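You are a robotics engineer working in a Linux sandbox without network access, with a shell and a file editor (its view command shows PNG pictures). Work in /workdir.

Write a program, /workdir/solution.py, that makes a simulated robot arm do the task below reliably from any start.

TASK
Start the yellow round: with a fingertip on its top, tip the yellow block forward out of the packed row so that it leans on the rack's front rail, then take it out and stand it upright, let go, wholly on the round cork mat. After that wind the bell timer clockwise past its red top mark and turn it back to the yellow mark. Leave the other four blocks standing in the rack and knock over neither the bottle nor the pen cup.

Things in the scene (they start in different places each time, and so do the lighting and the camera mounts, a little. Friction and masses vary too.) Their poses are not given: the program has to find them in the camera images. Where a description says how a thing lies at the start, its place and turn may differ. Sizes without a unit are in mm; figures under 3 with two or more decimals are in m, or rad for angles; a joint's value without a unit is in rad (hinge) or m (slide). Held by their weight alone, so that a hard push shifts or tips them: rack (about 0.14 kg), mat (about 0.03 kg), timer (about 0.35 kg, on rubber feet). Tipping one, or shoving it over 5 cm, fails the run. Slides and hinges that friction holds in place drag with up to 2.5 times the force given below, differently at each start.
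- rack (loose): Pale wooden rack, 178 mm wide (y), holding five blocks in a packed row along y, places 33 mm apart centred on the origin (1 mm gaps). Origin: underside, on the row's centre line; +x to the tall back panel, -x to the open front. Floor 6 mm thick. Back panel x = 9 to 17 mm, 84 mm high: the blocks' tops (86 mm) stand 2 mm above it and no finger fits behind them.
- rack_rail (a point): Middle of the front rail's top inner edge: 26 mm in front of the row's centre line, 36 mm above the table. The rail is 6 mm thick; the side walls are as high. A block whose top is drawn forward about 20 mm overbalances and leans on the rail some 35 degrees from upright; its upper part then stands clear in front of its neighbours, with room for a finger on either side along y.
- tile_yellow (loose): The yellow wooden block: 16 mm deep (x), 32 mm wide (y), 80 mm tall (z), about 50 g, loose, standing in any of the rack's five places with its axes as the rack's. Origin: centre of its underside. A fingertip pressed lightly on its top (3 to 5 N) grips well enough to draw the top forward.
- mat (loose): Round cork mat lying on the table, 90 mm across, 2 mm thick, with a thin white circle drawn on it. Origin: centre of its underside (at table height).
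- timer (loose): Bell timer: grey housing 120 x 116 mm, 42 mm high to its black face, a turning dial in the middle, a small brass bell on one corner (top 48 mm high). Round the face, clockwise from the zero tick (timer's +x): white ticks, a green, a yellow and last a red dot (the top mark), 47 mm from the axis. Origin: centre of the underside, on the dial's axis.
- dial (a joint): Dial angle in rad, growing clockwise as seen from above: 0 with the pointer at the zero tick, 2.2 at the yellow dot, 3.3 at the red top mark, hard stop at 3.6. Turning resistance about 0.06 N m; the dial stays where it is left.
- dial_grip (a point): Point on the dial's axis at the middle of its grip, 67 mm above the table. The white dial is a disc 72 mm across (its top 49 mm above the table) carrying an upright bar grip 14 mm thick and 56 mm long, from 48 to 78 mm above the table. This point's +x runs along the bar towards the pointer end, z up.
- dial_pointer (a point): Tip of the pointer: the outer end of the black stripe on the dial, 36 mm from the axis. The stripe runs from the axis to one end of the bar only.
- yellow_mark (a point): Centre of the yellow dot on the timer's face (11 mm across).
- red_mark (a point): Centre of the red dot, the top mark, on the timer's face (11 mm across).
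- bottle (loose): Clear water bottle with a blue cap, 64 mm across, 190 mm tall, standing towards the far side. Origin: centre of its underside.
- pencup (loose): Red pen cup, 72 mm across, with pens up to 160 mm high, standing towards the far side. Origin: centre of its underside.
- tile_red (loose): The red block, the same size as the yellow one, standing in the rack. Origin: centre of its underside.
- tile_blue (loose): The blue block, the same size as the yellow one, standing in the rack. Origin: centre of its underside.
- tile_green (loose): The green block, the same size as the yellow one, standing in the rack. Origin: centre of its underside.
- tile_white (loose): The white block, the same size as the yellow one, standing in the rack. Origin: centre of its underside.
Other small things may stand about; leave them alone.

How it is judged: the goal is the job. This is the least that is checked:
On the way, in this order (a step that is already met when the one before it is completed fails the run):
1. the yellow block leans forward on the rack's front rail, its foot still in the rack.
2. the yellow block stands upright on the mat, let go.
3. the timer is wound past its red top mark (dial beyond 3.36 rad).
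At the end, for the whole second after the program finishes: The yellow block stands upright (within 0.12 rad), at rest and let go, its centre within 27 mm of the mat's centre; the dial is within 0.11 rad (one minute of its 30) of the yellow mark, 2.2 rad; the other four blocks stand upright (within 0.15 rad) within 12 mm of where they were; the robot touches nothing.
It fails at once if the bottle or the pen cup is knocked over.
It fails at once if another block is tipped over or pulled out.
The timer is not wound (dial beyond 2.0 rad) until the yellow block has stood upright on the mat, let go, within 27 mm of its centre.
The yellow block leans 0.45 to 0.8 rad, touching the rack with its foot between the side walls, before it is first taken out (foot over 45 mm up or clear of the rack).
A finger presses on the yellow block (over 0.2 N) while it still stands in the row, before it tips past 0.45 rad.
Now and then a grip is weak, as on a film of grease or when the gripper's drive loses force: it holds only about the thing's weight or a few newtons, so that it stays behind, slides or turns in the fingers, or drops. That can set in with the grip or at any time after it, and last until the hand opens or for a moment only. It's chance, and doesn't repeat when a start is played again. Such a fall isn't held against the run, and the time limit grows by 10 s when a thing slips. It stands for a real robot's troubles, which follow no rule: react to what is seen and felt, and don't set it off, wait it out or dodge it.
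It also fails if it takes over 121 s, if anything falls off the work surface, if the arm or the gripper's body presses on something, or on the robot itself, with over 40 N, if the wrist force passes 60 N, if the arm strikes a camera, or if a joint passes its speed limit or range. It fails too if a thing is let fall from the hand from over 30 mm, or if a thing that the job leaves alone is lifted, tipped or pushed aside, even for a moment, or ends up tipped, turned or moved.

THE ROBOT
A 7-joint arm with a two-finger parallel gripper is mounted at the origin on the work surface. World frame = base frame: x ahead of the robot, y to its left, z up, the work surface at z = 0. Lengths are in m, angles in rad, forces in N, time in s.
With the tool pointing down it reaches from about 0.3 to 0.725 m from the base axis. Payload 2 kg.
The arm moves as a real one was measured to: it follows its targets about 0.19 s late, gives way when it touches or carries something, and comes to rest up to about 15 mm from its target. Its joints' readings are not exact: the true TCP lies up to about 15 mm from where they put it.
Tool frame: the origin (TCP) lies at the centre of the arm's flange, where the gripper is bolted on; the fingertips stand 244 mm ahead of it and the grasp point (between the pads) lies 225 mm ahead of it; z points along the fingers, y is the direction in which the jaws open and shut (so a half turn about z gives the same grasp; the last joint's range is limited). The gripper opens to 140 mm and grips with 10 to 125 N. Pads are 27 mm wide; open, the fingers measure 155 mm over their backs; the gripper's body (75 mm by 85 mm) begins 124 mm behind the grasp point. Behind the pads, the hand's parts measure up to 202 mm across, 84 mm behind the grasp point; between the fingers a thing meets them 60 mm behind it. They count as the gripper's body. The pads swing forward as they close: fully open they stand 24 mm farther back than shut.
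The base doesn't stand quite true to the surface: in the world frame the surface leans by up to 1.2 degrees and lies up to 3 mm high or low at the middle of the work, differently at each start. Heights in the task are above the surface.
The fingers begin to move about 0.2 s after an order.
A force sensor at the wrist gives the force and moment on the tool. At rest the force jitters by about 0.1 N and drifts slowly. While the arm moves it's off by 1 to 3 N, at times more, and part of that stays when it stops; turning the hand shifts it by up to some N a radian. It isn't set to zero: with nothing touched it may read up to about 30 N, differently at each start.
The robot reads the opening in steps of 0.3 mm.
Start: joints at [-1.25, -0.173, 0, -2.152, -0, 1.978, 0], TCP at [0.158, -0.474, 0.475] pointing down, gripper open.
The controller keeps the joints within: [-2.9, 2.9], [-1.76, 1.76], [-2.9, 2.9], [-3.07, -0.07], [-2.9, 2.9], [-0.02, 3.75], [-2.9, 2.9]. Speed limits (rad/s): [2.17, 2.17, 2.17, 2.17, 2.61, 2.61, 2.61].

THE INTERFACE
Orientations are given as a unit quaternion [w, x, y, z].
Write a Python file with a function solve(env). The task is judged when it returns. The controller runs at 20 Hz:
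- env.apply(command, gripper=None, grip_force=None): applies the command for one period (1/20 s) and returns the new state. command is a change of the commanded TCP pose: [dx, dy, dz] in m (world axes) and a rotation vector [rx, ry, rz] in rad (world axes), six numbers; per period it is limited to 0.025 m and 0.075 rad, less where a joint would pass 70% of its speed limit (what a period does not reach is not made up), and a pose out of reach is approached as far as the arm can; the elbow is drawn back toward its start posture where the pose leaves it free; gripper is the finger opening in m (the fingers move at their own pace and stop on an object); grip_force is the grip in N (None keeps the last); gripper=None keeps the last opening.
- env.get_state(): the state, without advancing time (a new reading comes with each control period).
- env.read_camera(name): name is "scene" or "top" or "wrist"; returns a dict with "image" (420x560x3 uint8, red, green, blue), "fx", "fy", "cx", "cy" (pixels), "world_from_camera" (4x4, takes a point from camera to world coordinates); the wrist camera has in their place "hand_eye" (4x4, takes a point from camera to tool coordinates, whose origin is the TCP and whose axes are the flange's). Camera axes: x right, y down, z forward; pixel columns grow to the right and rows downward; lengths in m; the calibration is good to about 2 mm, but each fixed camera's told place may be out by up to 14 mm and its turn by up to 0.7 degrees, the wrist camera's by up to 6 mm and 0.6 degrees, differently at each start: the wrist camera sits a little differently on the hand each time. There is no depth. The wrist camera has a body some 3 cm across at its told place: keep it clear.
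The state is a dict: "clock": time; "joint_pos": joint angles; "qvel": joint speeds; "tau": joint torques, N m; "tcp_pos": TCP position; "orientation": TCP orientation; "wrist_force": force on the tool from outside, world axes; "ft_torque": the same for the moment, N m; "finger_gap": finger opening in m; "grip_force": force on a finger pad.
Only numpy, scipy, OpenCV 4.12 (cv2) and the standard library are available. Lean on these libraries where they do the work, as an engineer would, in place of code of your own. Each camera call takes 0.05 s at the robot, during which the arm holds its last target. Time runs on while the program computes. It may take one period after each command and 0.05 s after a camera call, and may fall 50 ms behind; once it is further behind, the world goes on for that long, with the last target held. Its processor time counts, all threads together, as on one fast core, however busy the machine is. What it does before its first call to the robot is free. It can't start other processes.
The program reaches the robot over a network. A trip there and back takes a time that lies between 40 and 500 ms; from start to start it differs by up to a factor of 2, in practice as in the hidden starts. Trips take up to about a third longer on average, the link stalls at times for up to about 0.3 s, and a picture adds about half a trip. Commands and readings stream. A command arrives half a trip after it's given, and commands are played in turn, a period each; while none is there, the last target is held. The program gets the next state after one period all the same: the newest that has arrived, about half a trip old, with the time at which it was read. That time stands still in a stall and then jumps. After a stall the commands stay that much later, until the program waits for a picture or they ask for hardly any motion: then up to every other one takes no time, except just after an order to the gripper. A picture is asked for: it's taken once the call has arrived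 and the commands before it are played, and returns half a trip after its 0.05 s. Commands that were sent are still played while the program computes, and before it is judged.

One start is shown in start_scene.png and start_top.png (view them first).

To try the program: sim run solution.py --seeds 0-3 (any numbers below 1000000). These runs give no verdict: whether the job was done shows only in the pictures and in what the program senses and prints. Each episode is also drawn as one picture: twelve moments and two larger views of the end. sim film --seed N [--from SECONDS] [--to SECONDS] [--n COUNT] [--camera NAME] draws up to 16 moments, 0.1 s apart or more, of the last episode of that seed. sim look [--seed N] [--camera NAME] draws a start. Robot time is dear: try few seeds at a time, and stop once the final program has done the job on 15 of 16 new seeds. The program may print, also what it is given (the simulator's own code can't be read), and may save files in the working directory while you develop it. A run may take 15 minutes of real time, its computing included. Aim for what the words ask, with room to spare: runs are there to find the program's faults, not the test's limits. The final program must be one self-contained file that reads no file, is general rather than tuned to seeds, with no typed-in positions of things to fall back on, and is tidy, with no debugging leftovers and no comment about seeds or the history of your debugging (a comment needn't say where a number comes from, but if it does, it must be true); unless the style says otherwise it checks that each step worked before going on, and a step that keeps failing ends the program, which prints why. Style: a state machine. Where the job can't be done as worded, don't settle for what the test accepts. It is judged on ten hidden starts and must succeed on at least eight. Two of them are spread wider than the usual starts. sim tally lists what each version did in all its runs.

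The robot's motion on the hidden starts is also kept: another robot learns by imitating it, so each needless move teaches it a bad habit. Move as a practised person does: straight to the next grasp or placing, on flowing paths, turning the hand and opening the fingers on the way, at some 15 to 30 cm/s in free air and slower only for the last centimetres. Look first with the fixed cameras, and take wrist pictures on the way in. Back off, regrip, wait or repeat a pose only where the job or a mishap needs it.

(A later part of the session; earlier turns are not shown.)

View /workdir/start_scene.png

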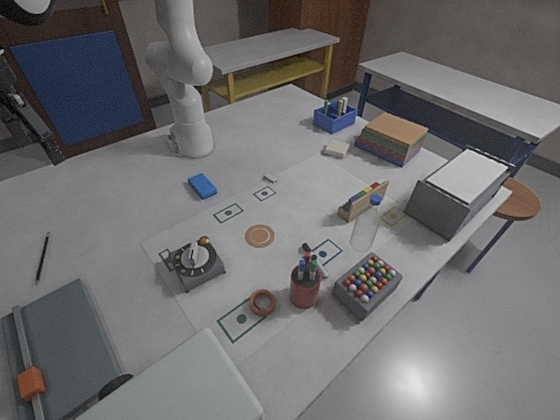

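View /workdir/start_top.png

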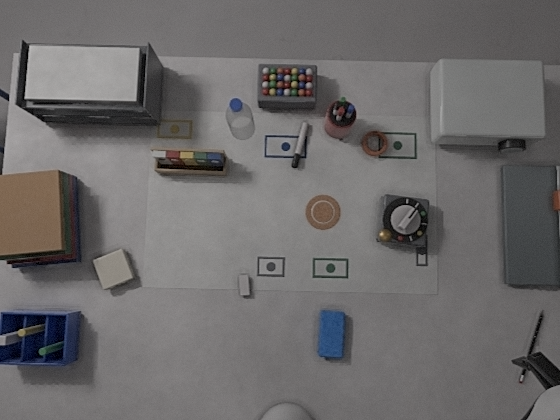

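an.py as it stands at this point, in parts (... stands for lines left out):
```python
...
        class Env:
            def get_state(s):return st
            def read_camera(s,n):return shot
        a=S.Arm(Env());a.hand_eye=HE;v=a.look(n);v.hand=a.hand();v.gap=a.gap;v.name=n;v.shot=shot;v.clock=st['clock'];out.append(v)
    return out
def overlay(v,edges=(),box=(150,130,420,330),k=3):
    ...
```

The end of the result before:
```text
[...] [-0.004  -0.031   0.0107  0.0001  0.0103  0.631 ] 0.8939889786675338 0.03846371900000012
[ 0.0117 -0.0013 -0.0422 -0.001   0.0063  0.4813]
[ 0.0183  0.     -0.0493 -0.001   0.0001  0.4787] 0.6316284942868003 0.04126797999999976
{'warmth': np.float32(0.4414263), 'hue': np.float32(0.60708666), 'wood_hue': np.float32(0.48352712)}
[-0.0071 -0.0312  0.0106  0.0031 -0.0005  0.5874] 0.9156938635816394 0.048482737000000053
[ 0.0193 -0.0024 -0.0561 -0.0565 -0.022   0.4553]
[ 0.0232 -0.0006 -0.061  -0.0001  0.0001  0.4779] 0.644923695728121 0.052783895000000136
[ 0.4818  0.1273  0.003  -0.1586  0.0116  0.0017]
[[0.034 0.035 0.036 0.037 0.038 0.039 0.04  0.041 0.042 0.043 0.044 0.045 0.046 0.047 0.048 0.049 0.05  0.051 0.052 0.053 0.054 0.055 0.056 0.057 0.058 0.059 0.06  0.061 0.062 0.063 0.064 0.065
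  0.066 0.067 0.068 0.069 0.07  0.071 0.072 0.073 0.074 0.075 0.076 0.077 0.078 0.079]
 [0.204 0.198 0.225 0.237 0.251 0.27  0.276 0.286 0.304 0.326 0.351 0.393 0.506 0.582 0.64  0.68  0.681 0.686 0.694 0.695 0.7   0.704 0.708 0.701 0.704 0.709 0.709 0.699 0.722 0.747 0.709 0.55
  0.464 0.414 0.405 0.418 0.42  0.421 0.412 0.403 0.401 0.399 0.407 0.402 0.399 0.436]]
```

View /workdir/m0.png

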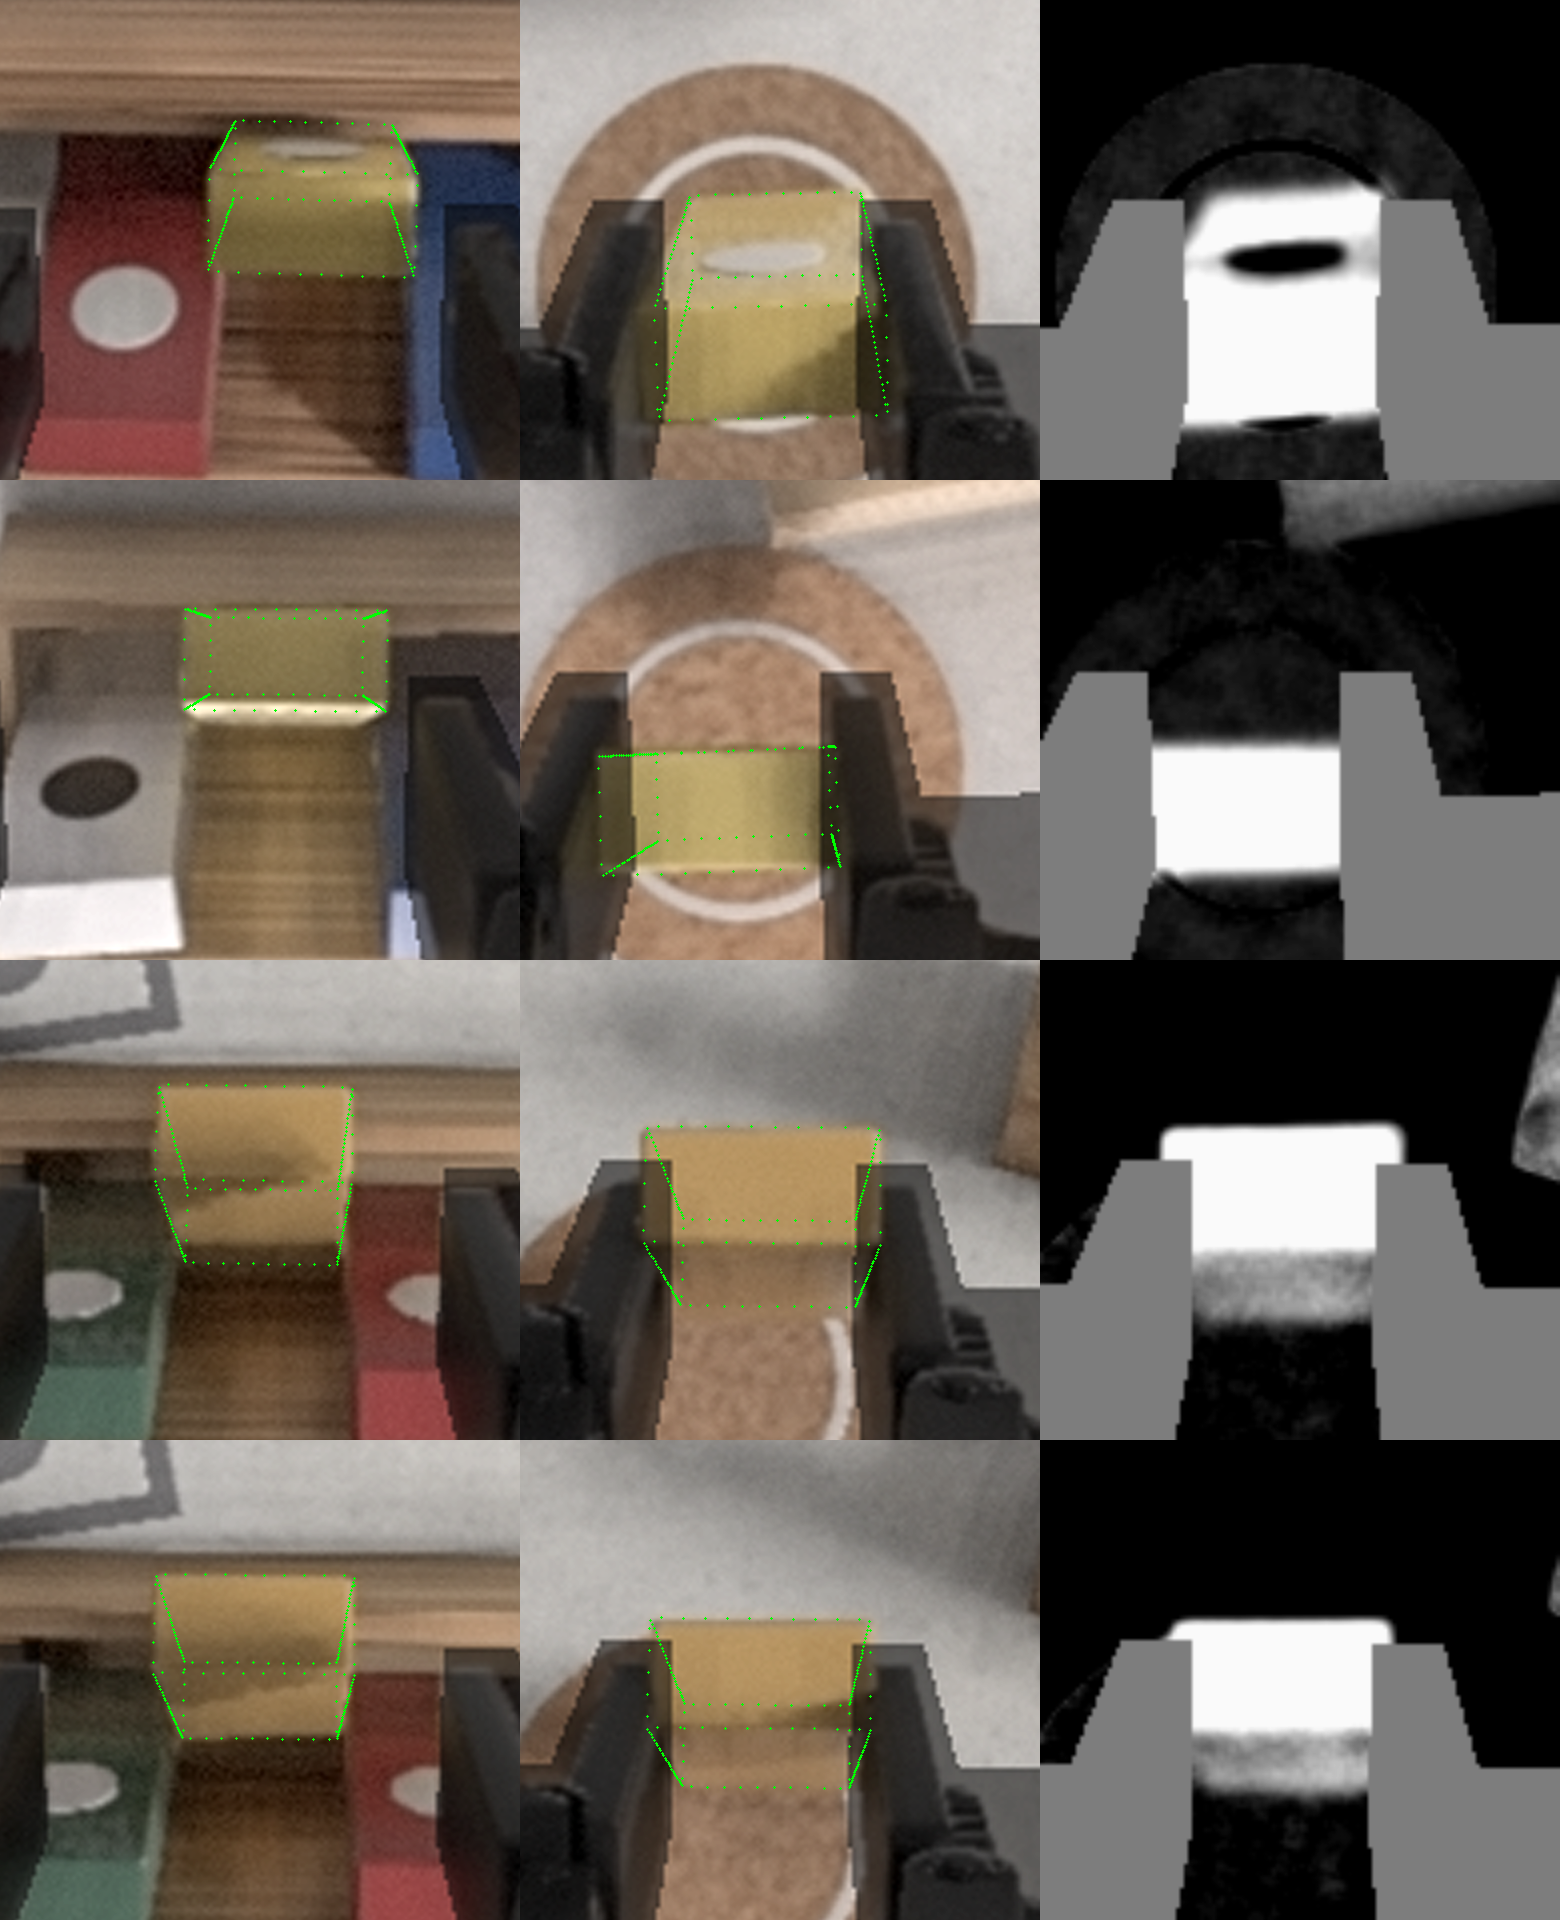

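```bash
cd /workdir; python3 - <<'E'
s=open('solution.py').read()
def rep(a,b):
    global s
    assert s.count(a)==1,a
    s=s.replace(a,b)
def between(a,b,new):
    global s
    i=s.index(a);j=s.index(b,i) if b else len(s);s=s[:i]+new+s[j:]
rep("REACH = (0.31, 0.69) ","REACH = (0.31, 0.67) ")
rep("LEAN = 0.58 ","LEAN = 0.61 ")
rep("BLOCK_OPENING = 0.062\n","SPARE_OPENING = 0.028         # jaws wider than the thing they go round\nBLOCK_GRIP, DIAL_GRIP = 30, 15\n")
rep("FACE_TOP, MARK_RADIUS = 0.042, 0.047\n","FACE_TOP, MARK_RADIUS = 0.042, 0.047\nDISC_TOP, DISC_RADIUS = 0.049, 0.036\n")
rep("polar(0.033, around, 0.049)","polar(0.033, around, DISC_TOP)")
rep('''        x = least_squares(lambda x: np.r_[misses(x), (x - start) / doubt], x, x_scale=doubt, max_nfev=6,
                          loss="soft_l1" if reach > 3 else "cauchy", f_scale=max(0.7, reach / 5)).x
''','''        def residuals(x):
            scale, miss = reach / 3, misses(x)
            return np.r_[np.sign(miss) * scale * np.sqrt(np.log1p((miss / scale) ** 2)), (x - start) / doubt]

        x = least_squares(residuals, x, x_scale=doubt, max_nfev=8).x
''')
between("def measure_timer","# ---------------------------------------------------------------- the yellow",'''def measure_timer(view, guess, known):
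    """The timer's pose, its dial's angle, and how well the picture agrees; known keeps its height and tilt."""
    shifts = np.arange(-0.012, 0.013, 0.003) if known else np.arange(-0.036, 0.037, 0.004)
    rough = match_timer(view, guess[:4] + combinations(shifts, shifts, [0], [-0.1, 0, 0.1]))
    shifts = [-0.003, 0, 0.003]
    rough = match_timer(view, rough + combinations(shifts, shifts, [0], np.arange(-np.pi, np.pi, 0.05)))
    shifts = np.arange(-0.004, 0.005, 0.002)
    heights = [0] if known else np.arange(-0.02, 0.021, 0.01)
    rough = match_timer(view, rough + combinations(shifts, shifts, heights, np.arange(-0.09, 0.1, 0.03)))
    rough = np.r_[rough[:3], guess[3] + wrap(rough[3] - guess[3]), guess[4:]]

    disc = rim(DISC_TOP * UP, DISC_RADIUS, 40)
    camera = transform(np.linalg.inv(placed(rough)), view.pose[:3, 3])
    disc[disc[:, 0, :2] @ camera[:2] > DISC_RADIUS ** 2, 0, 2] = FACE_TOP
    tick = [polyline([[0.042, y, FACE_TOP], [0.052, y, FACE_TOP]]) for y in (-0.0016, 0.0016)]
    face = np.concatenate([rim(polar(MARK_RADIUS, -angle, FACE_TOP), 0.0055, 16) for angle in DOTS.values()]
                          + [carried(placed([0, 0, 0, -angle]), side) for angle in TICKS for side in tick] + [disc])
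    stripe = polyline([[0.024, -0.0025, BAR_TOP], [0, -0.0025, BAR_TOP], [0, 0.0025, BAR_TOP],
                       [0.024, 0.0025, BAR_TOP]], 0.0015)
    doubt = [0.004, 0.004, 0.001 if known else 0.01, 0.1, 0.004, 0.004, 0.1]
    pose, _ = fit_edges(view, lambda x: carried(placed(x), face), rough, doubt[:6], (4, 2))

    def model(x):
        return carried(placed(x), np.concatenate([face, carried(placed([0, 0, 0, -x[6]]), stripe)]))

    fitted, agreement = fit_edges(view, model, np.r_[pose, match_dial(view, placed(pose))], doubt, (3, 2))
    return fitted[:6], fitted[6], agreement


''')
between("def measure_in_slot",None,'''def measure_in_slot(view, yellow, rack, slot):
    """The block's frame in its slot, its lean, and how yellow it looks there."""
    guesses = combinations(np.arange(-0.012, 0.013, 0.0015), np.arange(-0.015, 0.016, 0.0015), [0], [0], [0],
                           [0, 0.2, 0.4, LEAN, 0.8])
    oddness = 0.05 * (guesses[:, 0] / 0.01) ** 2 + 0.15 * (guesses[:, 5] != LEAN)
    over_rail = CORNERS.copy()
    over_rail[[0, 2], 2] = 0.034
    best, quality = locate_block(view, yellow.evidence(view, True), lambda x: in_slot(rack, slot, x), guesses,
                                 [0.001, 0.002, 0.0005, 0.005, 0.002, 0.005], oddness, over_rail)
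    return in_slot(rack, slot, best), best[5], quality


def measure_in_hand(view, yellow, hand, held):
    """The block's frame in the hand, where it may have slid or turned between the pads."""
    pinch = frame([0, 0, GRASP_DEPTH / 2])
    nominal = np.linalg.inv(pinch) @ held
    evidence = yellow.evidence(view, False)

    def place(x):
        return hand @ pinch @ placed(x) @ nominal

    def oddness(x):
        return 0.08 * ((x[:, 0] / 0.012) ** 2 + (x[:, 2] / 0.006) ** 2 + (x[:, 5] / 0.12) ** 2) ** 0.35

    guesses = combinations(np.arange(-0.012, 0.013, 0.003), [0], np.arange(-0.024, 0.009, 0.008), [0], [0],
                           np.arange(-1.0, 1.01, 0.05))
    sums, areas = cover(view, evidence, place(guesses))
    guesses = guesses[np.argmax(sums - oddness(guesses) * areas.min())] + combinations(
        np.arange(-0.004, 0.0041, 0.001), [0], np.arange(-0.008, 0.009, 0.002), [0], [0], np.arange(-0.1, 0.11, 0.02))
    best, quality = locate_block(view, evidence, place, guesses, [0.002, 0.0005, 0.0007, 0.002, 0.002, 0.02],
                                 oddness(guesses))
    return np.linalg.inv(hand) @ place(best), quality


def measure_loose(view, yellow, ground):
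    """The frame of a block that stands, lies or is propped somewhere in view, and how yellow it looks."""
    evidence = yellow.evidence(view, True)
    _, _, stats, centroids = cv2.connectedComponentsWithStats(
        cv2.morphologyEx(np.uint8(evidence > 0.3), cv2.MORPH_OPEN, np.ones((3, 3))))
    smallest = 0.5 * BLOCK[0] * BLOCK[1] * (view.focal[0] / view.pose[2, 3]) ** 2
    blobs = [i for i in np.argsort(-stats[1:, cv2.CC_STAT_AREA])[:3] + 1 if stats[i, cv2.CC_STAT_AREA] > smallest]
    attitudes = [(0, 0.0)] + [(turn, lean) for turn in (0, np.pi / 2) for lean in (np.pi / 2, 1.2, 0.8)]
    found = []
    for blob, (turn, lean) in itertools.product(blobs, attitudes):
        centred = placed([0, 0, 0, turn]) @ frame(-BLOCK[2] / 2 * UP)
        height = ground - transform(placed([0, 0, 0, 0, 0, lean]) @ centred, CORNERS)[:, 2].min()
        ray = view.pose[:3, :3] @ np.r_[(centroids[blob] - view.centre) / view.focal, 1]
        guess = np.r_[view.pose[:3, 3] + ray * (height - view.pose[2, 3]) / ray[2], 0, 0, lean]
        for reach, turns in ((0.016, np.arange(0, 6.2, 0.26)), (0.005, np.arange(-0.14, 0.15, 0.07))):
            shifts = np.linspace(-reach, reach, 5)
            guesses = guess + combinations(shifts, shifts, [0], turns, [0], [0])
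            sums = cover(view, evidence, placed(guesses) @ centred)[0]
            guess = guesses[sums.argmax()]
        found.append((sums.max() * (1 if lean in (0, np.pi / 2) else 0.88), guess, centred))
    if not found:
        return None, -1.0
    _, guess, centred = max(found, key=lambda option: option[0])
    shifts = [-0.002, 0, 0.002]
    best, quality = locate_block(view, evidence, lambda x: placed(x) @ centred,
                                 guess + combinations(shifts, shifts, [-0.004, 0, 0.004], [-0.04, 0, 0.04], [0], [0]),
                                 [0.003, 0.003, 0.002, 0.05, 0.003, 0.005])
    return placed(best) @ centred, quality


def top_end_first(view, block, foot):
    """Name a lying block's ends: its white spot lies towards the top; failing that, it toppled away from foot."""
    flipped = block @ frame(BLOCK[2] * UP, DOWNWARD)
    if block[2, 2] > 0.2:
        return block
    spot = combinations([-BLOCK[0] / 2, BLOCK[0] / 2], [-0.004, 0, 0.004], [0.052, 0.056, 0.06])
    scores = []
    for option in (block, flipped):
        facing = np.sign(transform(np.linalg.inv(option), view.pose[:3, 3])[0]) == np.sign(spot[:, 0])
        warmth = warmth_and_hue(view.colours(transform(option, spot[facing])))[0]
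        scores.append(-np.median(warmth) - np.linalg.norm((option[:3, 3] - foot)[:2]))
    return block if scores[0] >= scores[1] else flipped


# ---------------------------------------------------------------- the arm

WEIGHTS = np.array([1, 1, 1, LEVER, LEVER, LEVER])
ALL_AXES = np.ones(6)
NOT_HEIGHT = np.array([1, 1, 0, 1, 1, 1])


class Arm:
    """Streams smooth paths.  A trim (shift and rotation vector) takes out the error that joint friction leaves."""

    def __init__(self, env):
        self.env = env
        self.state = env.get_state()
        self.target = pose_of(self.hand(), self.state["joint_pos"][0])
        self.sent = self.hand() @ FLANGE
        self.trim = np.zeros(6)
        self.history = deque([(self.target, self.trim)] * 40, maxlen=40)
        self.forces = deque([self.state["wrist_force"]] * 40, maxlen=40)
        self.picture_times = []
        self.hand_eye = None
        self.opening = self.grip = None

    def hand(self):
        rotation = Rotation.from_quat(self.state["orientation"], scalar_first=True)
        return frame(self.state["tcp_pos"], rotation.as_matrix()) @ np.linalg.inv(FLANGE)

    def pose(self):
        return pose_of(self.hand(), self.target[3])

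    @property
    def gap(self):
        return self.state["finger_gap"]

    def lift_force(self, readings):
        """Upward force on the hand, with the sensor's offset, over the last few readings."""
        return np.median(np.array(self.forces)[-readings:, 2])

    @property
    def delay(self):
        """Periods from a command to the reading that shows it; a picture takes one and a half trips."""
        trip = (np.median(self.picture_times) - PERIOD) / 1.5
        return int(np.clip(round((trip + ARM_LAG) / PERIOD), 5, 20))

    def shoot(self, camera):
        asked = self.env.get_state()["clock"]
        shot = self.env.read_camera(camera)
        self.state = self.env.get_state()
        self.picture_times.append(self.state["clock"] - asked)
        self.history.extend([(self.target, self.trim)] * self.delay)
        return shot

    def look(self, camera="wrist"):
        if camera != "wrist":
            shot = self.shoot(camera)
            return View(shot, shot["world_from_camera"])
        self.hold(0.15, trimmed=0)
        view = View(self.shoot(camera), self.hand() @ FLANGE @ self.hand_eye)
        half, back = self.gap / 2, pad_setback(self.gap)
        pad = combinations([-0.015, 0.015], [half - 0.001, half + 0.009], [back, back + 0.065])
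        links = np.r_[combinations([-0.018, 0.018], [half + 0.004, half + 0.025], [back + 0.06]),
                      combinations([-0.018, 0.018], [0.006, 0.075], [0.17])]
        for part, side in itertools.product((pad, links), (1, -1)):
            view.hide(transform(self.hand(), part * [1, side, 1]))
        return view

    def step(self, target, trimmed=ALL_AXES):
        hand = placed(target)
        wanted = frame(hand[:3, 3] + self.trim[:3], Rotation.from_rotvec(self.trim[3:]).as_matrix() @ hand[:3, :3])
        wanted = wanted @ FLANGE
        command = np.r_[wanted[:3, 3] - self.sent[:3, 3], turn_between(self.sent, wanted)]
        clock = self.state["clock"]
        self.state = self.env.apply(command, gripper=self.opening, grip_force=self.grip)
        self.target, self.sent = target, wanted
        self.history.append((target, self.trim))
        self.forces.append(self.state["wrist_force"])
        if np.linalg.norm(np.median(list(self.forces)[-3:], axis=0) - self.forces[0]) > 35:
            raise Failure("the hand has run into something")
        if self.state["clock"] > clock and np.any(trimmed):
            self.update_trim(trimmed)

    def update_trim(self, axes):
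        """Compare the hand with the nearest point of the path it should have reached by now."""
        delay = self.delay
        path = np.array([target for target, _ in self.history])[-delay - 8:-delay + 3] * WEIGHTS
        here, legs = self.pose() * WEIGHTS, np.diff(path, axis=0)
        share = np.clip(((here - path[:-1]) * legs).sum(1) / ((legs ** 2).sum(1) + 1e-12), 0, 1)
        points = path[:-1] + share[:, None] * legs
        due, hand = placed(points[np.linalg.norm(points - here, axis=1).argmin()] / WEIGHTS), self.hand()
        error = np.r_[hand[:3, 3] - due[:3, 3], turn_between(due, hand)]
        gain = 0.2 / (1 + (np.linalg.norm(legs, axis=1).max() / PERIOD / 0.1) ** 2)
        change = gain * (self.history[-delay][1] - error - self.trim)
        self.trim = self.trim + axes * np.clip(change, -0.001 / WEIGHTS, 0.001 / WEIGHTS)

    def follow(self, legs, until=None, trimmed=ALL_AXES):
        """Flow through (pose, speed) waypoints; returns False if until() cut the path short."""
        poses, times = [self.target], [0.0]
        for pose, speed in legs:
            change = pose - poses[-1]
            flange = (placed(pose) - placed(poses[-1])) @ FLANGE[:, 3]
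            times.append(times[-1] + max(np.linalg.norm(change[:3]) / speed, np.linalg.norm(flange) / FAST,
                                         np.linalg.norm(change[3:]) / TURN_RATE, 1e-6))
            poses.append(pose)
        window = np.hanning(11)
        clock = np.arange(-3, times[-1] / PERIOD + 5) * PERIOD
        samples = np.stack([np.interp(clock, times, values) for values in np.transpose(poses)], 1)
        for target in convolve1d(samples, window / window.sum(), axis=0, mode="nearest"):
            self.step(target, trimmed)
            if until and until():
                return False
        return True

    def hold(self, seconds, until=None, trimmed=ALL_AXES):
        """Keep the target; returns True as soon as until() holds."""
        for _ in range(round(seconds / PERIOD)):
            if until and until():
                return True
            self.step(self.target, trimmed)
        return False

    def settle(self):
        """Let the hand catch up with its target, most nearly along the jaws."""
        def there():
            error = (self.pose() - self.target)[:3] @ placed(self.target)[:3, :3]
            return np.all(np.abs(error) < [0.004, 0.0015, 0.006])
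        self.hold(1.2, there)

    def set_jaws(self, opening, grip=None):
        self.opening, self.grip = opening, grip

    def close_on(self, width, grip):
        """Shut the jaws; True if they stop on something of this width."""
        self.set_jaws(0.0, grip)
        self.hold(2.0, lambda: self.gap < width + 0.004, trimmed=0)
        self.hold(0.1, trimmed=0)
        return abs(self.gap - width) < 0.005

    def release(self, opening):
        self.set_jaws(opening)
        start = self.gap
        self.hold(2.0, lambda: self.gap > min(start + 0.004, opening - 0.002), trimmed=0)

    def touch_down(self, expected, overrun, felt):
        """Go down to the expected pose and creep on until felt(); returns the height there, or None."""
        creep = 0.008 / (self.delay * PERIOD + 0.25)
        legs = [(moved(expected, 0.018 * UP), NEAR), (moved(expected, 0.003 * UP), SLOW),
                (moved(expected, -overrun * UP), creep)]
        if self.follow(legs, felt, NOT_HEIGHT) and not self.hold(0.5, felt, NOT_HEIGHT):
            return None
        return self.pose()[2]


# ---------------------------------------------------------------- planning

def strain(poses):
    """How far hand poses take the arm outside its comfortable reach and wrist travel."""
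    hands = placed(poses)
    axis = hands[..., :3, 2]
    arm = transform(hands, [0, 0, TIP + 0.107]) - 0.333 * UP
    outward = arm - axis * (arm * axis).sum(-1, keepdims=True)
    reach = np.linalg.norm(arm - 0.088 * outward / np.linalg.norm(outward, axis=-1, keepdims=True), axis=-1)
    last_joint = np.arctan2(poses[..., 1], poses[..., 0]) - poses[..., 3]
    return np.abs(reach - np.clip(reach, *REACH)) + np.maximum(np.abs(last_joint) - WRIST_RANGE, 0)


def hand_spheres(gap):
    """Spheres (x, y, z, radius) that cover the hand, its camera and the arm's wrist."""
    half = gap / 2
    finger = [(half + 0.004, 0.014, 0.014), (half + 0.004, 0.04, 0.015), (half + 0.014, 0.07, 0.02),
              (0.5 * half + 0.033, 0.103, 0.022), (0.3 * half + 0.042, 0.135, 0.024)]
    return np.array([[0, side * y, z, radius] for y, z, radius in finger for side in (1, -1)]
                    + [[0, 0, 0.17, 0.05], [0, 0, 0.22, 0.05], [-0.076, 0, 0.225, 0.025], [0, 0, 0.3, 0.07]])


def clearance(poses, spheres, posts):
    """Least distance between the spheres at each hand pose and upright posts (x, y, radius, height)."""
    centres = transform(placed(poses), spheres[:, :3])[..., None, :]
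    aside = np.hypot(centres[..., 0] - posts[:, 0], centres[..., 1] - posts[:, 1]) - posts[:, 2]
    above = centres[..., 2] - posts[:, 3]
    return (np.hypot(np.maximum(aside, 0), np.maximum(above, 0)) - spheres[:, 3:]).min((-2, -1))


def awkwardness(poses, gap, posts):
    """Cost of hand poses that come close to other things or strain the arm, there or just above."""
    cramped = np.maximum(0.03 - clearance(poses, hand_spheres(gap), posts), 0)
    return 100 * (cramped + np.maximum(strain(poses), strain(moved(poses, 0.05 * UP))))


def route(start, goal, spheres, posts, margin=0.025):
    """Waypoints of the flattest arch from start to goal that keeps clear of the posts."""
    share = np.linspace(0, 1, 17)[1:, None]
    inward = -(start + goal)[:2] / np.linalg.norm((start + goal)[:2])
    ends = np.minimum(clearance(np.array([start, goal]), spheres, posts), margin)
    needed = np.minimum(np.minimum(ends[0] + 0.1 * share, ends[1] + 0.1 * (1 - share)), margin)[:, 0] - 0.002
    options = []
    for lift, swerve in sorted(combinations([0, 0.02, 0.04, 0.07, 0.11, 0.16], [0, 0.04, 0.09]).tolist(), key=sum):
        bulge = np.r_[swerve * inward, lift, 0, 0, 0]
        path = start + share * (goal - start) + np.sin(np.pi * share) ** 0.7 * bulge
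        options.append((np.max(needed - clearance(path, spheres, posts)), path))
        if options[-1][0] <= 0:
            break
    return [(pose, FAST) for pose in min(options, key=lambda option: option[0])[1]]


def grip_frame(quarter, slant):
    """The hand in the block's frame: turned by quarter turns about its length and slanted from it."""
    return placed([0, 0, BLOCK[2] - GRASP_DEPTH / 2, quarter * np.pi / 2, 0, -slant]) @ frame(-GRASP_DEPTH / 2 * UP)


def backed_off(pose, distance):
    return moved(pose, distance * placed(pose)[:3, 2])


def lowest_corner(pose):
    return pose[2] - PAD_HALF_WIDTH * abs(np.sin(pose[5]))


# ---------------------------------------------------------------- the job

class Job:
    """State machine: each state acts, checks the result and returns the next state."""

    TRIES = 5

    def __init__(self, env):
        self.arm = Arm(env)
        self.rack = self.slot = self.mat = self.timer = self.dial = self.bottle = self.pen_cup = None
        self.yellow = None          # the block's colour
        self.block = None           # the block's frame where it rests
        self.in_slot = True
        self.grip = None            # (quarter, slant) of the hand on the block
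        self.held = None            # the block's frame in the hand
        self.foot = None            # where its foot was when it left the hand
        self.bar_quarter = None     # quarter turns between the hand and the dial's bar
        self.bearing_down = 0.0     # how far the hand is driven down on the dial
        self.wound = False

    def run(self):
        state, visits = self.survey, Counter()
        while state:
            visits[state.__name__] += 1
            if visits[state.__name__] > self.TRIES:
                raise Failure(f"{state.__name__} keeps failing")
            self.say(state.__name__)
            state = state()

    def say(self, *text):
        print(f"{self.arm.state['clock']:5.1f} s ", *text)

    def posts(self):
        """What stands on the table, as upright cylinders."""
        rack = transform(placed(self.rack), combinations([0.004], np.linspace(-0.08, 0.08, 7), [0]))
        things = [(self.bottle, 0.035, 0.15), (self.bottle, 0.022, 0.195), (self.pen_cup, 0.048, 0.165),
                  (self.timer, 0.085, 0.05), (self.timer, DISC_RADIUS, BAR_TOP)] + [(p, 0.018, ROW_TOP) for p in rack]
        return np.array([[p[0], p[1], radius, height + self.rack[2]] for p, radius, height in things])

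    def travel(self, goal, posts=None):
        arm = self.arm
        arm.follow(route(arm.target, goal, hand_spheres(arm.opening), self.posts() if posts is None else posts))

    # ---- finding things

    def survey(self):
        top, scene = self.arm.look("top"), self.arm.look("scene")
        self.arm.hand_eye = calibrate_wrist(self.arm.shoot("wrist"))
        try:
            rack, self.slot = find_rack(top)
            timer, self.dial = find_timer(top)
            self.mat, self.bottle, self.pen_cup = find_mat(top), find_bottle(top, scene), find_pen_cup(top, scene)
        except Failure as failure:
            self.say(failure)
            return self.survey
        self.rack, self.timer = np.r_[rack, 0, 0], np.r_[timer, 0, 0]
        return self.approach_rack

    # ---- tipping the block

    def in_rack(self, x, z):
        """Hand pose, square to the rack, in line with the yellow block."""
        return pose_of(placed(self.rack) @ frame([x, SLOTS[self.slot], z]))

    def approach_rack(self):
        arm = self.arm
        arm.set_jaws(0.0, BLOCK_GRIP)
        self.travel(self.in_rack(0.004, ROW_TOP + 0.06))
        view = arm.look()
        shifts = np.arange(-0.04, 0.041, 0.004)
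        rough = match_rack(view, self.rack[:4] + combinations(shifts, shifts, [-0.015, 0, 0.015], [-0.04, 0.04]))[0]
        shifts = np.arange(-0.004, 0.005, 0.002)
        rough, slot, score = match_rack(view, rough + combinations(shifts, shifts, 3 * shifts, 12 * shifts))
        rack, agreement = measure_rack(view, np.r_[rough, 0, 0])
        self.say("rack", rack.round(4), (rack - self.rack).round(4), slot, self.slot, round(score, 2), round(agreement, 2))  #DBG
        if score < 3 or agreement < 0.35:
            self.say("the rack is not clear in the picture")
            self.rack[:2] = rough[:2]
            return self.approach_rack
        for thing in (self.mat, self.timer, self.bottle, self.pen_cup):
            thing[:3] += (rack - self.rack)[:3]
        self.rack, self.slot, self.yellow = rack, slot, Yellow(view, placed(rack), slot)
        self.block = in_slot(placed(rack), slot, [0, 0, 0, 0, 0, LEAN])
        self.grip = self.choose_grip([0], np.arange(0, LEAN, 0.05))
        return self.tip_block

    def tip_block(self):
        arm = self.arm
        rest = arm.lift_force(3)

        def pressing():
            return 2 * arm.state["grip_force"]

        on_top = self.in_rack(-0.003, ROW_TOP)
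        height = arm.touch_down(on_top, 0.016, lambda: pressing() > 0.5 or arm.lift_force(3) - rest > 6)
        self.say("touch", height and round(height - on_top[2], 4), (arm.pose() - on_top).round(4))  #DBG
        if height is None or abs(height - on_top[2]) > 0.011:
            self.say("the block's top is not where it was seen")
            return self.approach_rack
        self.rack[2] += height - on_top[2]
        self.block[2, 3] += height - on_top[2]
        pressed = np.r_[on_top[:2], height - 0.006 - arm.trim[2], on_top[3:]]
        arm.follow([(pressed, SLOW)], trimmed=0)
        forward = -placed(self.rack)[:3, 0]
        for drawn in np.arange(0, DRAW, SLOW * PERIOD):
            if drawn < DRAW / 2:
                pressed[2] += np.clip(pressing() - PRESS, -3, 3) * 0.002 * PERIOD
            arm.step(moved(pressed, drawn * forward), trimmed=0)
        clear = self.in_rack(-DRAW - 0.009, ROW_TOP + 0.016)

        def open_when_clear():
            if arm.target[2] > clear[2] - 0.004:
                arm.set_jaws(self.width + SPARE_OPENING)

        arm.follow([(clear, NEAR), (backed_off(self.grasp_pose(), 0.055), FAST)], open_when_clear, trimmed=0)
        return self.check_slot

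    def check_slot(self):
        block, lean, quality = measure_in_slot(self.arm.look(), self.yellow, placed(self.rack), self.slot)
        self.say("lean", pose_of(np.linalg.inv(placed(self.rack)) @ block).round(4), round(quality, 2), self.grip)  #DBG
        if quality < 0.5:
            self.say("the block is not in its slot")
            self.foot = self.block[:3, 3]
            return self.search_block
        if lean < 0.45:
            self.say("the block does not lean on the rail")
            return self.approach_rack
        self.block = block
        return self.grasp_block

    # ---- taking the block to the mat

    @property
    def width(self):
        return BLOCK[1 - self.grip[0] % 2]

    def grasp_pose(self, grip=None):
        """Hand pose on the resting block, with the pads no lower than the table."""
        pose = pose_of(self.block @ grip_frame(*(grip or self.grip)), np.arctan2(*self.block[1::-1, 3]))
        return moved(pose, max(self.mat[2] - lowest_corner(pose), 0) * UP)

    def standing_pose(self, held, yaw):
        """Hand poses, at the given yaws, that stand a held block on the middle of the mat."""
        pose = pose_of(np.linalg.inv(held))
        offset = spread(pose[None, :3], np.c_[np.zeros((len(yaw), 3)), yaw - pose[3]])[:, 0]
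        return np.c_[self.mat + MAT_TOP * UP + offset, yaw, np.tile(pose[4:], (len(yaw), 1))]

    def choose_standing(self, held, yaw):
        """The easiest hand pose to stand a held block with, coming from this yaw, and its cost."""
        poses = self.standing_pose(held, yaw + np.arange(-3.0, 3.1, 0.2))
        costs = awkwardness(poses, BLOCK[1] + SPARE_OPENING, self.posts()) + 0.1 * np.abs(poses[:, 3] - yaw - 0.2)
        return poses[costs.argmin()], costs.min()

    def choose_grip(self, quarters, slants):
        """Share the block's lean between the hand's tilt at the grasp and its tilt at the mat."""
        posts = self.posts()[:5] if self.in_slot else self.posts()
        costs = {}
        for grip in itertools.product(quarters, slants):
            pose = self.grasp_pose(grip)
            if abs(pose[4]) < 0.4 and abs(pose[5]) < 1.0:
                costs[grip] = (awkwardness(pose, BLOCK[1] + SPARE_OPENING, posts) + pose[5] ** 4 + grip[1] ** 2
                               + 0.1 * abs(pose[3] - self.arm.target[3])
                               + self.choose_standing(np.linalg.inv(grip_frame(*grip)), pose[3])[1])
        if not costs:
            raise Failure("the block lies where it cannot be grasped")
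        return min(costs, key=costs.get)

    def grasp_block(self):
        arm = self.arm
        grasp = self.grasp_pose()
        grasp[3] = arm.target[3] + wrap(grasp[3] - arm.target[3])
        if lowest_corner(grasp) < self.mat[2] + 0.005:
            rest = arm.lift_force(3)
            height = arm.touch_down(grasp, 0.008, lambda: arm.state["grip_force"] > 0.2 or arm.lift_force(3) - rest > 4)
            arm.follow([(np.r_[grasp[:2], (height or arm.pose()[2]) + 0.001 - arm.trim[2], grasp[3:]], SLOW)], trimmed=0)
        else:
            arm.follow([(backed_off(grasp, 0.03), NEAR), (grasp, 0.05)])
            arm.settle()
        self.say("grasp err", (arm.pose() - grasp).round(4))  #DBG
        if not arm.close_on(self.width, BLOCK_GRIP):
            self.say("the jaws missed the block")
            return self.regain_block
        square = placed([0, 0, 0, self.grip[0] * np.pi / 2])
        between_pads = pose_of(np.linalg.inv(arm.hand()) @ self.block @ square) * [1, 0, 1, 0, 0, 1]
        self.held = placed(between_pads) @ square.T
        return self.carry_block

    def block_lost(self):
        return self.arm.gap < self.width - 0.006

    def carry_block(self):
        arm = self.arm
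        out = placed(self.rack)[:3, :3] @ [-0.45, 0, 1] if self.in_slot else UP
        freed, lifted = moved(arm.target, 0.035 * out), moved(arm.target, 0.06 * out)
        block = np.c_[transform(self.held, combinations([0], [0], [0.01, 0.04])), [0.021, 0.021]]
        above = moved(self.choose_standing(self.held, lifted[3])[0], 0.03 * UP)
        path = route(lifted, above, np.r_[hand_spheres(self.width), block], self.posts())
        if not arm.follow([(freed, 0.06), (lifted, 0.12)] + path, self.block_lost):
            self.say("the block slipped out of the hand")
            return self.regain_block
        self.in_slot = False
        return self.stand_block

    def stand_block(self):
        arm = self.arm
        view = arm.look()
        mat, agreement = measure_mat(view, self.mat)
        held, quality = measure_in_hand(view, self.yellow, arm.hand(), self.held)
        self.say("mat", (mat - self.mat).round(4), round(agreement, 2), "held", pose_of(self.held).round(3), (pose_of(held) - pose_of(self.held)).round(3), round(quality, 2), arm.target.round(2))  #DBG
        if self.block_lost():
            self.say("the block slipped out of the hand")
            return self.regain_block
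        if agreement > 0.4:
            self.mat = mat
        turned = np.linalg.norm(turn_between(self.held, held))
        self.held = held
        if turned > 0.15:
            self.say("the block has turned in the hand")
            arm.follow([(moved(self.choose_standing(held, arm.target[3])[0], 0.03 * UP), 0.12)], self.block_lost)
            return self.stand_block
        standing = self.standing_pose(held, arm.target[3:4])[0]
        rest = arm.lift_force(3)

        def felt():
            near = arm.pose()[2] < standing[2] + 0.008
            return self.block_lost() or arm.lift_force(3) - rest > (2 if near else 4)

        height = arm.touch_down(standing, 0.012, felt)
        self.say("touch", height and round(height - standing[2], 4), (arm.pose() - standing).round(4))  #DBG
        if self.block_lost():
            self.say("the block slipped out of the hand")
            return self.regain_block
        if height is not None and arm.target[2] < height - 0.012:
            arm.follow([(np.r_[standing[:2], height - 0.004, standing[3:]], NEAR)], trimmed=0)
        arm.release(self.width + SPARE_OPENING)
        self.foot = self.mat.copy()
        arm.follow([(moved(standing, 0.052 * UP), 0.15)], trimmed=0)
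        return self.check_block

    def check_block(self):
        """See where the loose block is; unless it stands well on the mat, go for it again."""
        arm = self.arm
        view = arm.look()
        block, quality = measure_loose(view, self.yellow, self.mat[2] + MAT_TOP / 2)
        self.say("loose", block is not None and pose_of(block).round(3), round(quality, 2), self.mat.round(3))  #DBG
        if quality < 0.25:
            self.say("the block is not in view")
            return self.search_block
        self.block = top_end_first(view, block, self.foot)
        if block[2, 2] > 0.98 and np.linalg.norm((block[:3, 3] - self.mat)[:2]) < 0.02:
            return self.approach_timer
        self.say("the block does not stand on the middle of the mat")
        return self.approach_block

    # ---- getting a lost block back

    def regain_block(self):
        """After a miss or a slip, look again at where the block should be."""
        arm = self.arm
        hand, grasp = arm.hand(), self.grasp_pose()
        still_near = np.linalg.norm(hand[:3, 3] - grasp[:3]) < 0.07
        self.foot = self.block[:3, 3] if still_near else (hand @ self.held)[:3, 3]
        arm.set_jaws(self.width + SPARE_OPENING)
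        if self.in_slot and still_near:
            arm.follow([(backed_off(grasp, 0.06), 0.15)])
            return self.check_slot
        return self.search_block

    def search_block(self):
        """Look down on where the block was lost, or, the next time, on where the top camera sees it."""
        arm = self.arm
        self.in_slot = False
        arm.set_jaws(0.11)
        outward = np.arctan2(self.foot[1], self.foot[0])
        above = np.r_[self.foot[:2], self.mat[2] + 0.19, np.clip(arm.target[3], outward - 1.5, outward + 1.5), 0, 0]
        if np.linalg.norm((above - arm.target)[:3]) < 0.01:
            arm.follow([(moved(above, polar(0.2, outward - 2.0)), FAST)])
            block, quality = measure_loose(arm.look("top"), self.yellow, 0.0)
            if quality > 0.2:
                above[:2] = self.foot[:2] = block[:2, 3]
        arm.follow([(moved(arm.target, 0.03 * UP), 0.15)]
                   + route(moved(arm.target, 0.03 * UP), above, hand_spheres(arm.opening), self.posts()))
        return self.check_block

    def approach_block(self):
        arm = self.arm
        self.grip = self.choose_grip(range(4), np.arange(-1.0, 1.01, 0.125))
        arm.set_jaws(self.width + SPARE_OPENING + 0.008)
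        self.travel(moved(self.grasp_pose(), 0.055 * UP))
        block, quality = measure_loose(arm.look(), self.yellow, self.mat[2] + MAT_TOP / 2)
        self.say("loose", block is not None and pose_of(block).round(3), round(quality, 2), self.grip, arm.target.round(2))  #DBG
        if quality < 0.25:
            self.say("the block is not in view")
            return self.search_block
        alike = [block @ flip @ placed([0, 0, 0, turn]) for turn in (0, np.pi)
                 for flip in (np.eye(4), frame(BLOCK[2] * UP, DOWNWARD))]
        block = min(alike, key=lambda option: np.linalg.norm(turn_between(self.block, option)))
        same = np.linalg.norm(turn_between(self.block, block)) < 0.3
        self.block = block
        return self.grasp_block if same else self.approach_block

    # ---- the timer

    @property
    def bar_width(self):
        return BAR_LENGTH if self.bar_quarter % 2 else BAR_THICKNESS

    def on_dial(self, yaw, height=0.0):
        """Hand pose on the dial's bar at this yaw, or that much above it."""
        depth = DISC_TOP + 0.008 - pad_setback(self.bar_width)
        return pose_of(placed(self.timer) @ placed([0, 0, depth + height, yaw - self.timer[3]]), yaw)

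    def bar_yaw(self, dial, quarter):
        return self.timer[3] - dial + quarter * np.pi / 2

    def read_dial(self, gripped=False):
        timer, dial, agreement = measure_timer(self.arm.look(), self.timer, gripped)
        self.say("timer", (timer - self.timer).round(4), round(dial, 3), round(agreement, 2))  #DBG
        if agreement < 0.5:
            self.say("the dial is not clear in the picture")
            return False
        self.dial = dial
        if not gripped:
            self.timer = timer
        return True

    def approach_timer(self):
        """Go above the bar with a grip, by its ends if possible, that lets the wrist make the whole turn."""
        arm = self.arm
        stops = (self.dial, SET_TO) if self.wound else (self.dial, SET_TO, WIND_TO)

        def cost(quarter):
            poses = np.array([np.r_[self.timer[:3], self.bar_yaw(dial, quarter), 0, 0] for dial in stops])
            return 100 * np.ptp(np.r_[strain(poses), 0]) + 3 * (quarter % 2 == 0) + abs(poses[0, 3] - arm.target[3])

        self.bar_quarter = min(range(-6, 9), key=cost)
        arm.set_jaws(self.bar_width + SPARE_OPENING)
        block = [*self.block[:2, 3], 0.022, self.block[2, 3] + BLOCK[2]]
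        self.travel(self.on_dial(self.bar_yaw(self.dial, self.bar_quarter), 0.055), np.r_[self.posts(), [block]])
        expected = self.dial
        if not self.read_dial() or abs(self.dial - expected) > 0.3:
            return self.approach_timer
        return self.grasp_dial

    def grasp_dial(self):
        """Grip the bar lightly and bear down, so that all the timer's feet hold it against the turn."""
        arm = self.arm
        yaw = self.bar_yaw(self.dial, self.bar_quarter)
        grasp = self.on_dial(yaw)
        arm.follow([(self.on_dial(yaw, 0.03), NEAR), (grasp, 0.05)])
        arm.settle()
        self.say("grasp err", (arm.pose() - grasp).round(4))  #DBG
        if not arm.close_on(self.bar_width, DIAL_GRIP):
            self.say("the jaws missed the bar")
            return self.leave_dial
        rest, stride = arm.lift_force(8), 0.012 / arm.delay
        while arm.lift_force(3) - rest < 3 and self.bearing_down < 0.026:
            self.bearing_down += stride
            arm.trim = arm.trim - np.r_[stride * UP, 0, 0, 0]
            arm.step(grasp, trimmed=0)
        return self.set_dial if self.wound else self.wind_dial

    def turn_dial(self, goal):
        """Turn the gripped dial towards goal and read it; False if it has to be gripped anew."""
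        arm = self.arm
        turn = goal - self.dial
        yaw = arm.pose()[3] - arm.trim[5] - turn - 0.02 * np.sign(turn)
        path = np.array([self.on_dial(step) for step in np.linspace(arm.target[3], yaw, 12)[1:]])
        if strain(path[-1]) > 0.15:
            return False
        gap = arm.gap
        held = arm.follow([(pose, NEAR) for pose in path], lambda: abs(arm.gap - gap) > 0.004, trimmed=0)
        return held and self.read_dial(gripped=True) and abs(self.dial - goal) < 0.4

    def wind_dial(self):
        if not self.turn_dial(WIND_TO):
            return self.leave_dial
        self.wound = self.dial > WOUND
        return self.set_dial if self.wound else self.wind_dial

    def set_dial(self):
        if self.turn_dial(SET_TO) and abs(self.dial - SET_TO) > 0.05:
            return self.set_dial
        return self.leave_dial

    def leave_dial(self):
        arm = self.arm
        for count in range(6):
            if count == 3:
                arm.set_jaws(self.bar_width + SPARE_OPENING)
            arm.trim = arm.trim + np.r_[self.bearing_down / 6 * UP, 0, 0, 0]
            arm.step(arm.target, trimmed=0)
        self.bearing_down = 0.0
        arm.release(arm.opening)
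        arm.follow([(self.on_dial(arm.target[3], 0.06), 0.15)], trimmed=0)
        if not self.read_dial():
            return self.approach_timer
        self.wound = self.wound or self.dial > WOUND
        return None if self.wound and abs(self.dial - SET_TO) < 0.07 else self.approach_timer


def solve(env):
    try:
        Job(env).run()
        print("done: the block stands on the mat and the timer is set")
    except Failure as failure:
        print("stopped:", failure)
''')
rep("def wrap(angle):",'''def turn_between(start, end):
    """Rotation vector that takes one frame's orientation to the other's."""
    return Rotation.from_matrix(end[:3, :3] @ start[:3, :3].T).as_rotvec()


def wrap(angle):''')
rep("def rack_edges(slots):\n    \"\"\"Edges of the rack, and of the blocks in the given slots, that show from above its front.\"\"\"","def rack_edges():\n    \"\"\"Edges of the rack and its blocks that show from above its front.\"\"\"")
rep("for y in SLOTS[slots]:","for y in SLOTS:")
rep("def measure_rack(view, guess, slots):\n    edges = rack_edges(slots)","def measure_rack(view, guess):\n    edges = rack_edges()")
open('solution.py','w').write(s)
a=open('an.py').read()
a=a.replace("a.hand_eye=HE;","a.hand_eye=HE;a.hold=lambda *x,**k:None;")
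open('an.py','w').write(a)
E
python3 t4.py | head -8; python3 - <<'E'
from an import *
import time
for n,rack,slot,mz,tm in(('b_0',[0.5716,0.1199,0.0022,-0.2094,-0.0034,0.0072],3,.006,[.45,-.22,.006,-.04,0,0]),('b_1',[0.5304,0.1298,0.0016,0.1766,0.0011,-0.0164],1,.004,[.47,-.22,.006,.43,0,0]),('b_2',[0.4848,0.1206,-0.0016,-0.1638,0.0027,0.0015],1,.001,[.385,-.405,0,.16,0,0])):
    r=load(n);V=views(r);x,a=S.measure_rack(V[3],np.array(rack));print(x,a);Y=S.Yellow(V[3],S.placed(x),slot)
    t=time.process_time();B,q=S.measure_loose(V[6],Y,mz);print(S.pose_of(B),q,time.process_time()-t)
    tm=np.array(tm)
    for k in range(7,len(V)):
        t=time.process_time();x,d,a=S.measure_timer(V[k],tm,V[k].gap<.07);print('  ',x,d,a,time.process_time()-t)
        if k==7: tm=x
E
```

```text
s000 [ 0.57  0.13  0.   -0.22] 3 [0.683 0.113] [ 0.45 -0.21  0.   -0.08] 0.74 [0.704 0.257] [ 0.731 -0.04 ] [-3.5  1.4  1.2] 0.27
s001 [0.508 0.155 0.    0.16 ] 1 [0.584 0.068] [ 0.46 -0.2   0.    0.43] 0.74 [0.701 0.242] [ 0.71  -0.085] [-2.6 -3.9  0.4] 0.24
s002 [ 0.484  0.129  0.    -0.17 ] 1 [ 0.548 -0.016] [ 0.39 -0.4   0.    0.16] 0.76 [0.746 0.257] [ 0.686 -0.19 ] [-4.5  1.4 -1.1] 0.23
s003 [0.596 0.206 0.    0.05 ] 0 [0.569 0.041] [ 0.58 -0.23  0.   -0.08] 0.64 [0.695 0.101] [ 0.722 -0.049] [0.  0.  2.2] 0.23
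s004 [ 0.582  0.221  0.    -0.16 ] 0 [ 0.596 -0.025] [ 0.48 -0.29  0.    0.49] 0.6 [0.698 0.194] [ 0.671 -0.118] [ 1.   0.1 -5. ] 0.23
s005 [ 0.638  0.233  0.    -0.1  ] 1 [ 0.629 -0.091] [ 0.57 -0.32  0.    0.16] 0.34 [0.74 0.23] [ 0.743 -0.025] [ 4.   1.6 -2.7] 0.24
s006 [ 0.601  0.241  0.    -0.05 ] 0 [ 0.497 -0.034] [ 0.57 -0.16  0.    0.46] 0.94 [0.719 0.257] [ 0.719 -0.181] [-0.6  1.8  3.6] 0.22
s007 [ 0.599  0.275  0.    -0.1  ] 4 [ 0.548 -0.091] [ 0.46 -0.28  0.   -0.83] 0.46 [0.731 0.224] [ 0.701 -0.079] [-0.6 -1.3  1. ] 0.21
[ 0.5716  0.1197  0.0023 -0.2075 -0.0053  0.0076] 0.7288668636233679
[ 0.6745  0.1111  0.0083  2.975   0.     -0.0002] 0.9684781158912014 0.20757985800000012
   [ 0.4499 -0.2207  0.0042 -0.0339 -0.001   0.001 ] 0.5990418029267242 0.9741935483870968 0.077881015
   [ 0.4534 -0.2132  0.0035 -0.1448 -0.0018  0.0007] 3.3840498158471153 0.9305066652550971 0.08460921199999993
   [ 0.4561 -0.213   0.0027 -0.1502 -0.0017  0.0005] 3.4947058457242095 0.8620600587385561 0.08146644300000006
   [ 0.4614 -0.2073  0.0052 -0.1456 -0.0024 -0.0023] 2.238581592232084 0.8756193459706549 0.0878275850000001
   [ 0.4579 -0.2096  0.004  -0.1196 -0.003   0.0013] 2.2326650659702554 0.9596774193548387 0.0939592520000001
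   [ 0.4564 -0.2112  0.0037 -0.1167 -0.0037  0.0025] 2.231734708951981 0.9935483870967742 0.09372855999999996
[ 0.5304  0.1299  0.0011  0.177   0.0027 -0.0169] 0.8382505904839151
[ 0.622   0.0443  0.0064  0.0045 -0.0009  0.024 ] 0.8490654892299363 0.08349699100000008
   [ 0.4692 -0.2225  0.0047  0.4524 -0.0034 -0.002 ] 0.6189309487817911 0.9741935483870968 0.11581934800000004
   [ 0.475  -0.2291  0.005   0.2554 -0.0075 -0.0017] 3.3053593343568517 0.8994213281895839 0.10119551400000004
   [ 0.4749 -0.2288  0.0044  0.2583 -0.0063 -0.0028] 3.5121950947276352 0.8821729529543406 0.07605162500000029
   [ 0.4735 -0.2164  0.0046  0.4935 -0.0065 -0.0013] 2.4977058485929566 0.8977360631220669 0.08689309299999959
   [ 0.4726 -0.2179  0.005   0.5224 -0.0065 -0.0019] 2.2359923181855286 0.8332447108490034 0.09469581999999965
   [ 0.4712 -0.2193  0.0049  0.5264 -0.0065 -0.0024] 2.176808160193661 0.8968968968968969 0.07955008199999991
   [ 0.4702 -0.2202  0.0043  0.5279 -0.0058 -0.003 ] 2.1784667834169964 0.9870967741935484 0.09493956199999998
[ 0.4848  0.1207 -0.0017 -0.1646  0.0045 -0.0004] 0.796923076923077
[ 0.532  -0.0321 -0.0032  0.1117 -0.0016  0.0023] 0.472995791174373 0.07116531100000012
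   [ 0.3845 -0.4067 -0.0037  0.1874 -0.0005  0.0006] 0.6970383708902311 0.9935483870967742 0.09155127299999988
   [ 0.3729 -0.4005 -0.0032 -0.7834 -0.0004  0.0008] 2.547340546257174 0.2870910652017733 0.07944708299999981
```

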